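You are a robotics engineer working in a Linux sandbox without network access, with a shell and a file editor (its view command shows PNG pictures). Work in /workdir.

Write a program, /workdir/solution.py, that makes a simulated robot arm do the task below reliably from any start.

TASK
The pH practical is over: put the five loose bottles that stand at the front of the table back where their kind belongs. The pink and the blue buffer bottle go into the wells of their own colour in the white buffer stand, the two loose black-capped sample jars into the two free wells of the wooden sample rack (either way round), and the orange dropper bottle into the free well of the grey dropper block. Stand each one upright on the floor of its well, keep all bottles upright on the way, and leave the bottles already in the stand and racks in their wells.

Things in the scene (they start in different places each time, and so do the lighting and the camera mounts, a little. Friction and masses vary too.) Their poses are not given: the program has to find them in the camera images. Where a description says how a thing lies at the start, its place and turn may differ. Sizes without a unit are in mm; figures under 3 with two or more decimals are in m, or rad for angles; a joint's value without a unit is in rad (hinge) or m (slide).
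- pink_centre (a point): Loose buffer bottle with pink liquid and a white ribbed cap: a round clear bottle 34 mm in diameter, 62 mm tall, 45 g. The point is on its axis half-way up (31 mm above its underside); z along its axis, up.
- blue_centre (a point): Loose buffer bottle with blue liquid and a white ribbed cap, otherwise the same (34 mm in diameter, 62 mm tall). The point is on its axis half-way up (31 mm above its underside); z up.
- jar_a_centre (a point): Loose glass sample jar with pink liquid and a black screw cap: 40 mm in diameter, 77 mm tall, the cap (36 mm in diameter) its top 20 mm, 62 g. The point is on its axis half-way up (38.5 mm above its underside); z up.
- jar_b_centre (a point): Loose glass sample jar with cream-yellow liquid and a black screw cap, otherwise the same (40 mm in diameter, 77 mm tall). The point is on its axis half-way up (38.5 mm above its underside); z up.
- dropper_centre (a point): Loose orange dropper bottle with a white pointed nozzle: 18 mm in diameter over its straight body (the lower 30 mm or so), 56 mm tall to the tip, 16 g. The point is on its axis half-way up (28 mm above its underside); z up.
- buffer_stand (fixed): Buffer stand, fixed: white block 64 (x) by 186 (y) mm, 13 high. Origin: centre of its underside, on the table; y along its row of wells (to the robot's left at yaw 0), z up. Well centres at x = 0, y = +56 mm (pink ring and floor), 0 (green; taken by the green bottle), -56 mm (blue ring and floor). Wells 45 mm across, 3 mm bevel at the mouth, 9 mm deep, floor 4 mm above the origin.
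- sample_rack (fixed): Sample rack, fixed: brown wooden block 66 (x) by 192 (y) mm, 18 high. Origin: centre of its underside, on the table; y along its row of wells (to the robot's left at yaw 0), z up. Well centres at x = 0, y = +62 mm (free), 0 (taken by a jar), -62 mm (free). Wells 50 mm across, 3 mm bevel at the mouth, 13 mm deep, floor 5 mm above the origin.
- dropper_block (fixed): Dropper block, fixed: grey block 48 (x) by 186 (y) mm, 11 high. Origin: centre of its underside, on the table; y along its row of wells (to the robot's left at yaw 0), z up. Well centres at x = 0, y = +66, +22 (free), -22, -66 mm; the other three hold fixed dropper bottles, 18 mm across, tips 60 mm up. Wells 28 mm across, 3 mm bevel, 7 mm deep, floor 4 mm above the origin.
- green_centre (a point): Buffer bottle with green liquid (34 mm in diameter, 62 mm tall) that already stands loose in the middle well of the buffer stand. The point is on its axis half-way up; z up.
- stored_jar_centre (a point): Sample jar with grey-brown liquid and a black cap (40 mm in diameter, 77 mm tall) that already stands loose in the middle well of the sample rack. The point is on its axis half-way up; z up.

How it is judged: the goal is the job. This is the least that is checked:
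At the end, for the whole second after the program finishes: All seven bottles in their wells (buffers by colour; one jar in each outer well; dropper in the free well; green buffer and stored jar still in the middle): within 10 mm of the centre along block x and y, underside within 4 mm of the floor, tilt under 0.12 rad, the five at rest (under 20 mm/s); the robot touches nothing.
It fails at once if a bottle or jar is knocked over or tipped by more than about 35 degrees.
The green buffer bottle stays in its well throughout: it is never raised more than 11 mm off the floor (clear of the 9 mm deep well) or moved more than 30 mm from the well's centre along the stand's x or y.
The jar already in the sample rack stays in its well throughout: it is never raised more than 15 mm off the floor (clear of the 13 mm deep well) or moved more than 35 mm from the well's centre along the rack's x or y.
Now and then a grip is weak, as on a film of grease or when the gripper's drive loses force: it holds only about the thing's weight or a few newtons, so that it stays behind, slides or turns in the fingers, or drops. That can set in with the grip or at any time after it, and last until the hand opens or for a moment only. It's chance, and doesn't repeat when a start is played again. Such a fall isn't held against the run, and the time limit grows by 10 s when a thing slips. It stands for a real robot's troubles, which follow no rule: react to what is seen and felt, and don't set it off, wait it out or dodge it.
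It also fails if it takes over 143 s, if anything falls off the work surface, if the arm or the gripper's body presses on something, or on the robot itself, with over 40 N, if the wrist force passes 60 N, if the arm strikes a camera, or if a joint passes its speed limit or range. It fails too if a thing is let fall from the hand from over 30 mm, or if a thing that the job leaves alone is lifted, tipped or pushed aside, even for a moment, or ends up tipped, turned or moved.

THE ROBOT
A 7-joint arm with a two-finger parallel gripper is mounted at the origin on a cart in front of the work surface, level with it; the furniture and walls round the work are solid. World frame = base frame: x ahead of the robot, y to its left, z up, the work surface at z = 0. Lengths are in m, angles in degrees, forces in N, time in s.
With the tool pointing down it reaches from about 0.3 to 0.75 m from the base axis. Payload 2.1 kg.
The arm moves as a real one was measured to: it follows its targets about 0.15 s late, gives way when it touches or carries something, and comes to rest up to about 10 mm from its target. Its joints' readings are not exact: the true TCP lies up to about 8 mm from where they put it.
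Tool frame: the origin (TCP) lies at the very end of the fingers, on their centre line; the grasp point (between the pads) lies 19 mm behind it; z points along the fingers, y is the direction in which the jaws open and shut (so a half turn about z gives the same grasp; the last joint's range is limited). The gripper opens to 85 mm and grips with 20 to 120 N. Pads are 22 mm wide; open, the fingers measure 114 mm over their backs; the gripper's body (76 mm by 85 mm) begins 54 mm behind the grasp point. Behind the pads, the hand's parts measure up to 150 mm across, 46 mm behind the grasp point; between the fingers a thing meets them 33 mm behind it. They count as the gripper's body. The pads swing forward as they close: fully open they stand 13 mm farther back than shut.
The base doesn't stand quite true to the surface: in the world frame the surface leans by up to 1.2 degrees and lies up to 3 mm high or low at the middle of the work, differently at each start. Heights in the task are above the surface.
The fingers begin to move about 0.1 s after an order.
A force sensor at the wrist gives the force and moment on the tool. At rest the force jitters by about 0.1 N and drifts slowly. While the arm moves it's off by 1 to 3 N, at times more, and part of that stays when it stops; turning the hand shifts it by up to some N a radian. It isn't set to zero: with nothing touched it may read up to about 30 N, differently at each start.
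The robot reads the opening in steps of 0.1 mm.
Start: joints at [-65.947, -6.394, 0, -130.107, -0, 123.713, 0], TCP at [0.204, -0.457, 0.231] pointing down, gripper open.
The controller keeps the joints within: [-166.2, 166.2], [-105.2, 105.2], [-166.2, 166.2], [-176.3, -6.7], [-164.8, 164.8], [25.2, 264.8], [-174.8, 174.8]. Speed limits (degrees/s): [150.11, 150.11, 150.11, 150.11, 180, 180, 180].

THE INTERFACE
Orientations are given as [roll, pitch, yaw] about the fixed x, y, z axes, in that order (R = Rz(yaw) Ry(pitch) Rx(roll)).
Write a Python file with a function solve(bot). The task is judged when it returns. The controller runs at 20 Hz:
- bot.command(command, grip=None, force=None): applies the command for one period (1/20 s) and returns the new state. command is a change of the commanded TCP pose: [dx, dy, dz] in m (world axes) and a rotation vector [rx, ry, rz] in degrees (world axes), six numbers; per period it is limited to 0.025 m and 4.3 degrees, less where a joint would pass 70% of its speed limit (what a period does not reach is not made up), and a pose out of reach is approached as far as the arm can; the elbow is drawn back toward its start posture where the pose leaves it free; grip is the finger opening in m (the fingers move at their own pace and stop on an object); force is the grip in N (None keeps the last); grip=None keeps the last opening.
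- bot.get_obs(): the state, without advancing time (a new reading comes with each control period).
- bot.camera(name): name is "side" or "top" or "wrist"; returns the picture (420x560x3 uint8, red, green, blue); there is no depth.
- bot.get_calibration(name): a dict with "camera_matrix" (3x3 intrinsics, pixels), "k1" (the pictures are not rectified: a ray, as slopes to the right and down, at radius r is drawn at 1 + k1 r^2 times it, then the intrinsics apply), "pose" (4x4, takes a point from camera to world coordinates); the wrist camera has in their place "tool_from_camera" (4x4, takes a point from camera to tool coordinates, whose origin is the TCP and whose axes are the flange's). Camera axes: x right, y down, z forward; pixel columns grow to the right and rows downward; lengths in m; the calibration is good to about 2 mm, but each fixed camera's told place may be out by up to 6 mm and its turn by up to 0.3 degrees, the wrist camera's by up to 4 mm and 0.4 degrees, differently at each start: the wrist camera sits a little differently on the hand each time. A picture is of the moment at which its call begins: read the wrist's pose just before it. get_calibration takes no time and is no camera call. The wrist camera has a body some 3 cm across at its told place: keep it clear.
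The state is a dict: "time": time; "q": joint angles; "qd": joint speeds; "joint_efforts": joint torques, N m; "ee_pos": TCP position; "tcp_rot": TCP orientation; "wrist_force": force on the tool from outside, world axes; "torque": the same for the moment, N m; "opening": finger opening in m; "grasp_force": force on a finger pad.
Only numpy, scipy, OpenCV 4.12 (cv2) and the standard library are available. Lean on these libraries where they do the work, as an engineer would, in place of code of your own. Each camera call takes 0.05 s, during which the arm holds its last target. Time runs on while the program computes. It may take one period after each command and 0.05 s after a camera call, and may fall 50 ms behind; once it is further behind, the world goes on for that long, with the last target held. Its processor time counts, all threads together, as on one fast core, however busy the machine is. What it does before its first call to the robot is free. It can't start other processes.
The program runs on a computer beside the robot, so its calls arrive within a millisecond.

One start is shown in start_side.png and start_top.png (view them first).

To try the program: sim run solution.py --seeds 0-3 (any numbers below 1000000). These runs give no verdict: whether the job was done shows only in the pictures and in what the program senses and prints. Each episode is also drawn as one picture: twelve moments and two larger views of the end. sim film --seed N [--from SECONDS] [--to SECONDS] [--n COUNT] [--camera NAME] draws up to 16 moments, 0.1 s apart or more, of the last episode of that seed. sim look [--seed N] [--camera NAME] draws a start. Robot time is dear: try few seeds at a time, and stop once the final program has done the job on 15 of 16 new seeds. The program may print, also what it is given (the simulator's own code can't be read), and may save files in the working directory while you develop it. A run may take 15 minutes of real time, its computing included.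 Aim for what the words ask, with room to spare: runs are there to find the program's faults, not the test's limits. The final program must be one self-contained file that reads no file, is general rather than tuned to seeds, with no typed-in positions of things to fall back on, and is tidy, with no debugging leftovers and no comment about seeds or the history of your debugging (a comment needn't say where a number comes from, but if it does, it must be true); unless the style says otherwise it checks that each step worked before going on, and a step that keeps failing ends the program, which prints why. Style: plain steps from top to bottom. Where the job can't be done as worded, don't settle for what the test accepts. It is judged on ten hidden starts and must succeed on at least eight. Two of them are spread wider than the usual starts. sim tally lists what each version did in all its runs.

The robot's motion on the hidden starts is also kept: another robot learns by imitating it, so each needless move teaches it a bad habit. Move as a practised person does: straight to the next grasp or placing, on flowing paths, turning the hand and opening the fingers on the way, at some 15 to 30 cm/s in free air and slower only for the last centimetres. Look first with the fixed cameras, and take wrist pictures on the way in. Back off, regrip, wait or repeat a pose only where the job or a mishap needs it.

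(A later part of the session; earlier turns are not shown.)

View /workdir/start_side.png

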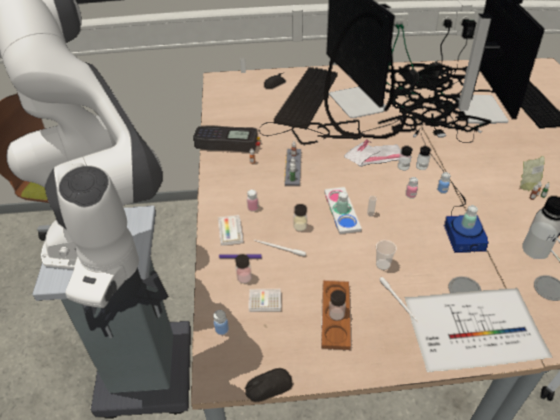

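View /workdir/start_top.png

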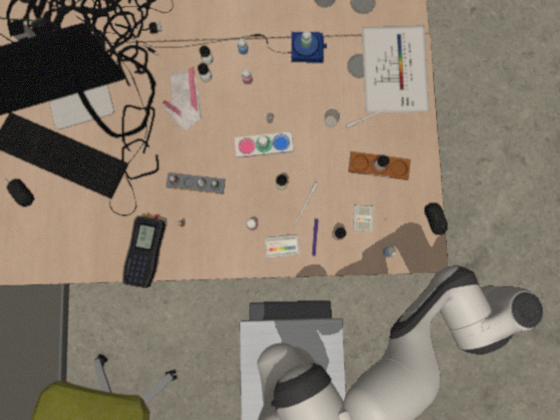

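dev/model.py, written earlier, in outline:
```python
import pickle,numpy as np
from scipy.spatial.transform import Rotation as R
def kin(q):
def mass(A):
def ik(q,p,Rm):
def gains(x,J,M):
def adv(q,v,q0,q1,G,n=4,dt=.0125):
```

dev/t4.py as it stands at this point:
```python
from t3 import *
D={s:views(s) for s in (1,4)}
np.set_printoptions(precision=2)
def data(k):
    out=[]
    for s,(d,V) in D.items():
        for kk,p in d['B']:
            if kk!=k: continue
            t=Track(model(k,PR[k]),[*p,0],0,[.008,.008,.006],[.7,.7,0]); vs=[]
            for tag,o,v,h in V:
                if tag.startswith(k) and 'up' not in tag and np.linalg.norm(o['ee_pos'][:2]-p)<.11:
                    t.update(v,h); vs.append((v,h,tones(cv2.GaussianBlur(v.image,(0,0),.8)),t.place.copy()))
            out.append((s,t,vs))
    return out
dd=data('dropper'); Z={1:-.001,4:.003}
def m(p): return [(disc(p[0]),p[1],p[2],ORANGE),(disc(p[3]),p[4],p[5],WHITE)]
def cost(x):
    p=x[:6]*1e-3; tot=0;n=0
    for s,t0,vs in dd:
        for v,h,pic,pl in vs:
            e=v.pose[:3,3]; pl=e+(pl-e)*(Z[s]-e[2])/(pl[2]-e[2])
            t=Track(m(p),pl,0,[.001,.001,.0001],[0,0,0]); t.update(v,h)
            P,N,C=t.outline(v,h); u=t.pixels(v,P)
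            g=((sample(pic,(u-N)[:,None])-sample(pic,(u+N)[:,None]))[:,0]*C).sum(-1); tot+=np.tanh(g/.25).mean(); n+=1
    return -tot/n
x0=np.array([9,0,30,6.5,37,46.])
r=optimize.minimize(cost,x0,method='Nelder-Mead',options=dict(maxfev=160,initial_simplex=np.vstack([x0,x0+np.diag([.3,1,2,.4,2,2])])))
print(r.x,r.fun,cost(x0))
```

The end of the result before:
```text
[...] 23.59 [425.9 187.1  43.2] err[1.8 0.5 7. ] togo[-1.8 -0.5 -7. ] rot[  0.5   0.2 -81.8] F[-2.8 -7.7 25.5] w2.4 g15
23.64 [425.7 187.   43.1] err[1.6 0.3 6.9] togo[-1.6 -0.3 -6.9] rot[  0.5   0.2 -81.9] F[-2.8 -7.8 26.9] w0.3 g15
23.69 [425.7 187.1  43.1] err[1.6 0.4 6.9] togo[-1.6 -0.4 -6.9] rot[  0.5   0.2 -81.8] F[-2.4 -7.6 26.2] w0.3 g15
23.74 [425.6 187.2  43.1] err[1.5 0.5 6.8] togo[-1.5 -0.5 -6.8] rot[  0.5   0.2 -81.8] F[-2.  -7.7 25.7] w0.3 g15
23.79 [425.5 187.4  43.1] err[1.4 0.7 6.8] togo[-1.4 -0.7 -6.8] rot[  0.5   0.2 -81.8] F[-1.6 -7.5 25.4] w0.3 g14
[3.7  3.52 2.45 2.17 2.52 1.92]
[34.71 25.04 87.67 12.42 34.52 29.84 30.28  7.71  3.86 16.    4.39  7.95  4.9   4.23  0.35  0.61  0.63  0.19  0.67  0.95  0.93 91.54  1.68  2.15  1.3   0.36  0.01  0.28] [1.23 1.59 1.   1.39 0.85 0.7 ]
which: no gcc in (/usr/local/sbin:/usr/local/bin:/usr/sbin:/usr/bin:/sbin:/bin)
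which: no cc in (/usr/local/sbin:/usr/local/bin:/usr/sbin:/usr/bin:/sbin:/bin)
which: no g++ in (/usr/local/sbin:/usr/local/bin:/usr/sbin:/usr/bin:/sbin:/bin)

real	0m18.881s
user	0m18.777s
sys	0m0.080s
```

```bash
cd /workdir/dev; cat > fit2.py <<'E'
# refit including the closed-loop run (commands rebuilt from the log) and a delay
from model import *
from scipy.optimize import least_squares
np.set_printoptions(precision=2,suppress=True,linewidth=200)
def seq(items):
    S=[];qc=Q0;t=items[0][2]['time']-.05
    for p,Rm,o in items:
        qn=ik(ik(qc,p,Rm),p,Rm);_,_,J,A=kin(np.radians(o['q']))
        S.append((round((o['time']-t)/.05),qc,qn,J,mass(A),np.radians(o['q'])));qc=qn;t=o['time']
    return S
L=pickle.load(open('data/tour1.pk','rb'))['log'][:230]
S1=seq([(c[:3],R.from_euler('xyz',[180,0,c[3]],degrees=True).as_matrix(),o) for c,o in L])
D=pickle.load(open('data/r1.pk','rb'));st=D['steps'];T=np.array([s[0]['time'] for s in st]);due=np.array([s[1] for s in st])
from scipy.interpolate import CubicSpline
cs=CubicSpline(T-.11,due);it=[];prev=np.zeros(6)
for s in st[:235]:
    push=s[3]+.6*(s[3]-prev)/.2;prev=s[3];a=cs(s[0]['time'])
    it.append((a[:3]+push[:3],(R.from_rotvec(push[3:])*R.from_euler('xyz',[np.pi,0,a[3]])).as_matrix(),s[0]))
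S2=seq(it)
def run(x,S):
    q=Q0.copy();v=q*0;out=[];d=x[28]
    for n,a,b,J,M,qm in S:
        G=gains(x,J,M)
        for k in range(n-1): q,v=adv(q,v,a,a,G)
        q,v=adv(q,v,a,b,G); out.append(J@(q-d*v-qm)*[1,1,1,.2,.2,.2]*1e3)
    return np.array(out)
X=np.r_[X0,0]
def res(x): return np.r_[run(x,S1).ravel(),run(x,S2).ravel(),(x-X)*3]
x=np.r_[np.load('x.npy'),0];print(run(x,S2).std(0))
r=least_squares(res,(x+X)/2,max_nfev=15,loss='soft_l1',f_scale=2);print(np.exp(r.x),r.x[28],run(r.x,S1).std(0),run(r.x,S2).std(0));np.save('x2.npy',r.x)
E
OMP_NUM_THREADS=1 python3 fit2.py
```

```text
[2.62 2.29 3.33 1.05 1.68 1.59]
[ 63.31  25.74  83.57  10.09  26.74  27.03  99.44   9.31   3.75   9.46   3.01   7.31   3.11  11.23   0.35   0.59   0.44   0.17   0.41   0.94   2.56 117.6    2.43   2.02   1.22   0.2    0.01   0.25
   1.05] 0.04715400393010088 [0.95 1.42 1.26 1.46 0.76 0.61] [1.58 1.46 1.53 0.91 0.96 1.14]
```

```bash
cd /workdir/dev; cat > tune.py <<'E'
from model import *
from scipy.optimize import minimize
import sys
np.set_printoptions(precision=2,suppress=True,linewidth=200)
XS=[np.load('x2.npy'),np.r_[np.load('x.npy'),.01]]
ease=lambda s:.5-.5*np.cos(np.pi*np.clip(s,0,1))
mj=lambda s:(lambda s:s**3*(10-15*s+6*s*s))(np.clip(s,0,1))
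def episode(c,x,A,B,ease,show=False):
    kp,ki,kd,rp,ri,rd,lag,sp,ff=c
    d=np.array(B)-A; across=.3+np.linalg.norm(d)/.21; rise=.85; fall=1.1; tf=.45+across-.35
    def plan(t): return np.r_[A+d*ease((t-.45)/across),.03+.09*(ease(t/rise)-ease((t-tf)/fall))]
    Rm=R.from_euler('xyz',[180,0,-90],degrees=True); q=Q0
    for s in np.linspace(0,1,12): q=ik(q,np.array([.204,-.457,.231])*(1-s)+s*plan(0),Rm.as_matrix())
    qc=q;v=q*0;trim=np.zeros(6);pe=np.zeros(6);t=0;out=[];k=0;fr=np.zeros(7)
    P,I,D=np.repeat([kp,rp],3),np.repeat([ki,ri],3),np.repeat([kd,rd],3);dt=.05
    while t<tf+fall+.7:
        p,RR,J,AA=kin(q-x[28]*v);G=gains(x,J,mass(AA));dt=.05;k+=1
        if tf-.6<t<tf+.6 and k%6==0:
            q,v=adv(q,v,qc,qc,G);t+=.05;dt=.1;p,RR,J,AA=kin(q-x[28]*v)
        due=np.mean([plan(t-lag+s*sp) for s in(-1,0,1)],0)
        e=np.r_[due-p,R.from_matrix(Rm.as_matrix()@RR.T).as_rotvec()];trim+=I*.05*e
        push=trim+P*e+D*(e-pe)/dt;pe=e
        if ff:
            qd=np.linalg.pinv(J)@np.r_[(plan(t+.1)-plan(t))/.1,0,0,0]
            push+=ff*J@(np.tanh(qd/.03)*np.radians([.3,.5,.3,.4,.9,1.2,1]))
        qn=ik(qc,plan(t+.05)+push[:3],(R.from_rotvec(push[3:])*Rm).as_matrix());q,v=adv(q,v,qc,qn,G);qc=qn
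        out.append(np.r_[t,e*1e3,p*1e3,push*1e3]);t+=.05
    o=np.array(out);T=o[:,0];lat=np.hypot(o[:,1],o[:,2])
    if show: print(np.c_[T,o[:,1:4],o[:,4:7]*.057][::2])
    end=T>tf+fall
    return np.array([lat[(T<.6)].max(),np.linalg.norm(o[T>tf+.6,7:9]-np.array(B)*1e3,axis=1).max(),np.sqrt((o[end,1:4]**2).sum(1).mean()),30-o[end,9].min(),np.sqrt((o[end,4:6]**2).sum(1).mean())*.057,np.sqrt((np.diff(o[:,10:13],2,axis=0)**2).sum(1).mean())])
W=[((.32,-.29),(.49,-.2)),((.65,.2),(.42,.18)),((.4,.3),(.68,-.1)),((.6,-.3),(.35,-.1))]
def ev(c,e=ease): return np.mean([episode(c,x,np.array(a),b,e) for x in XS for a,b in W],0)
if __name__=='__main__':
    ff=float(sys.argv[1]);E=[ease,mj][int(sys.argv[2])]
    print('open',ev([0,0,0,0,0,0,.15,.05,ff],E),'old',ev([.6,4,0,.6,4,0,.11,0,0],E))
    sc=np.array([.3,1.5,.04,.3,1.5,.03,.03,.04,.3*(ff>0)]);c0=np.array([.5,3,.08,.5,3,.03,.16,.08,ff])
    r=minimize(lambda z:ev(c0+z*sc,E)@[.3,1,1.5,.5,1,.7],np.zeros(9),method='Nelder-Mead',options=dict(maxfev=220,initial_simplex=np.vstack([np.zeros(9),np.eye(9)])))
    print(sys.argv[1:],c0+r.x*sc,ev(c0+r.x*sc,E))
E
export OMP_NUM_THREADS=1; time (python3 tune.py 0 0 & python3 tune.py 0 1 & python3 tune.py .7 0 & python3 tune.py .7 1 & wait)
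```

```text
open [11.49  8.69  5.23 -0.74  0.91  0.  ] old [9.26 6.48 3.08 2.05 0.32 1.19]
['0', '0'] [0.78 2.45 0.03 0.36 4.47 0.09 0.15 0.1  0.  ] [ 7.95  6.06  1.49 -0.19  0.34  1.35]
open [8.58 8.06 3.97 0.19 0.63 1.38] old [9.26 6.48 3.08 2.05 0.32 1.19]
['.7', '0'] [0.62 5.15 0.06 0.13 4.52 0.11 0.16 0.12 0.22] [6.93 4.67 2.14 0.02 0.36 1.79]
open [11.4   9.36  4.77  0.43  0.87  0.  ] old [9.96 6.38 4.14 3.54 0.49 1.74]
['0', '1'] [0.95 2.84 0.01 0.74 3.15 0.07 0.14 0.09 0.  ] [8.58 5.2  1.72 0.4  0.29 1.95]
open [8.51 8.11 3.64 1.6  0.63 1.34] old [9.96 6.38 4.14 3.54 0.49 1.74]
['.7', '1'] [0.73 5.62 0.06 0.06 3.27 0.1  0.13 0.15 0.65] [6.28 4.47 2.03 0.07 0.26 2.94]

real	5m2.477s
user	18m36.960s
sys	0m0.384s
```

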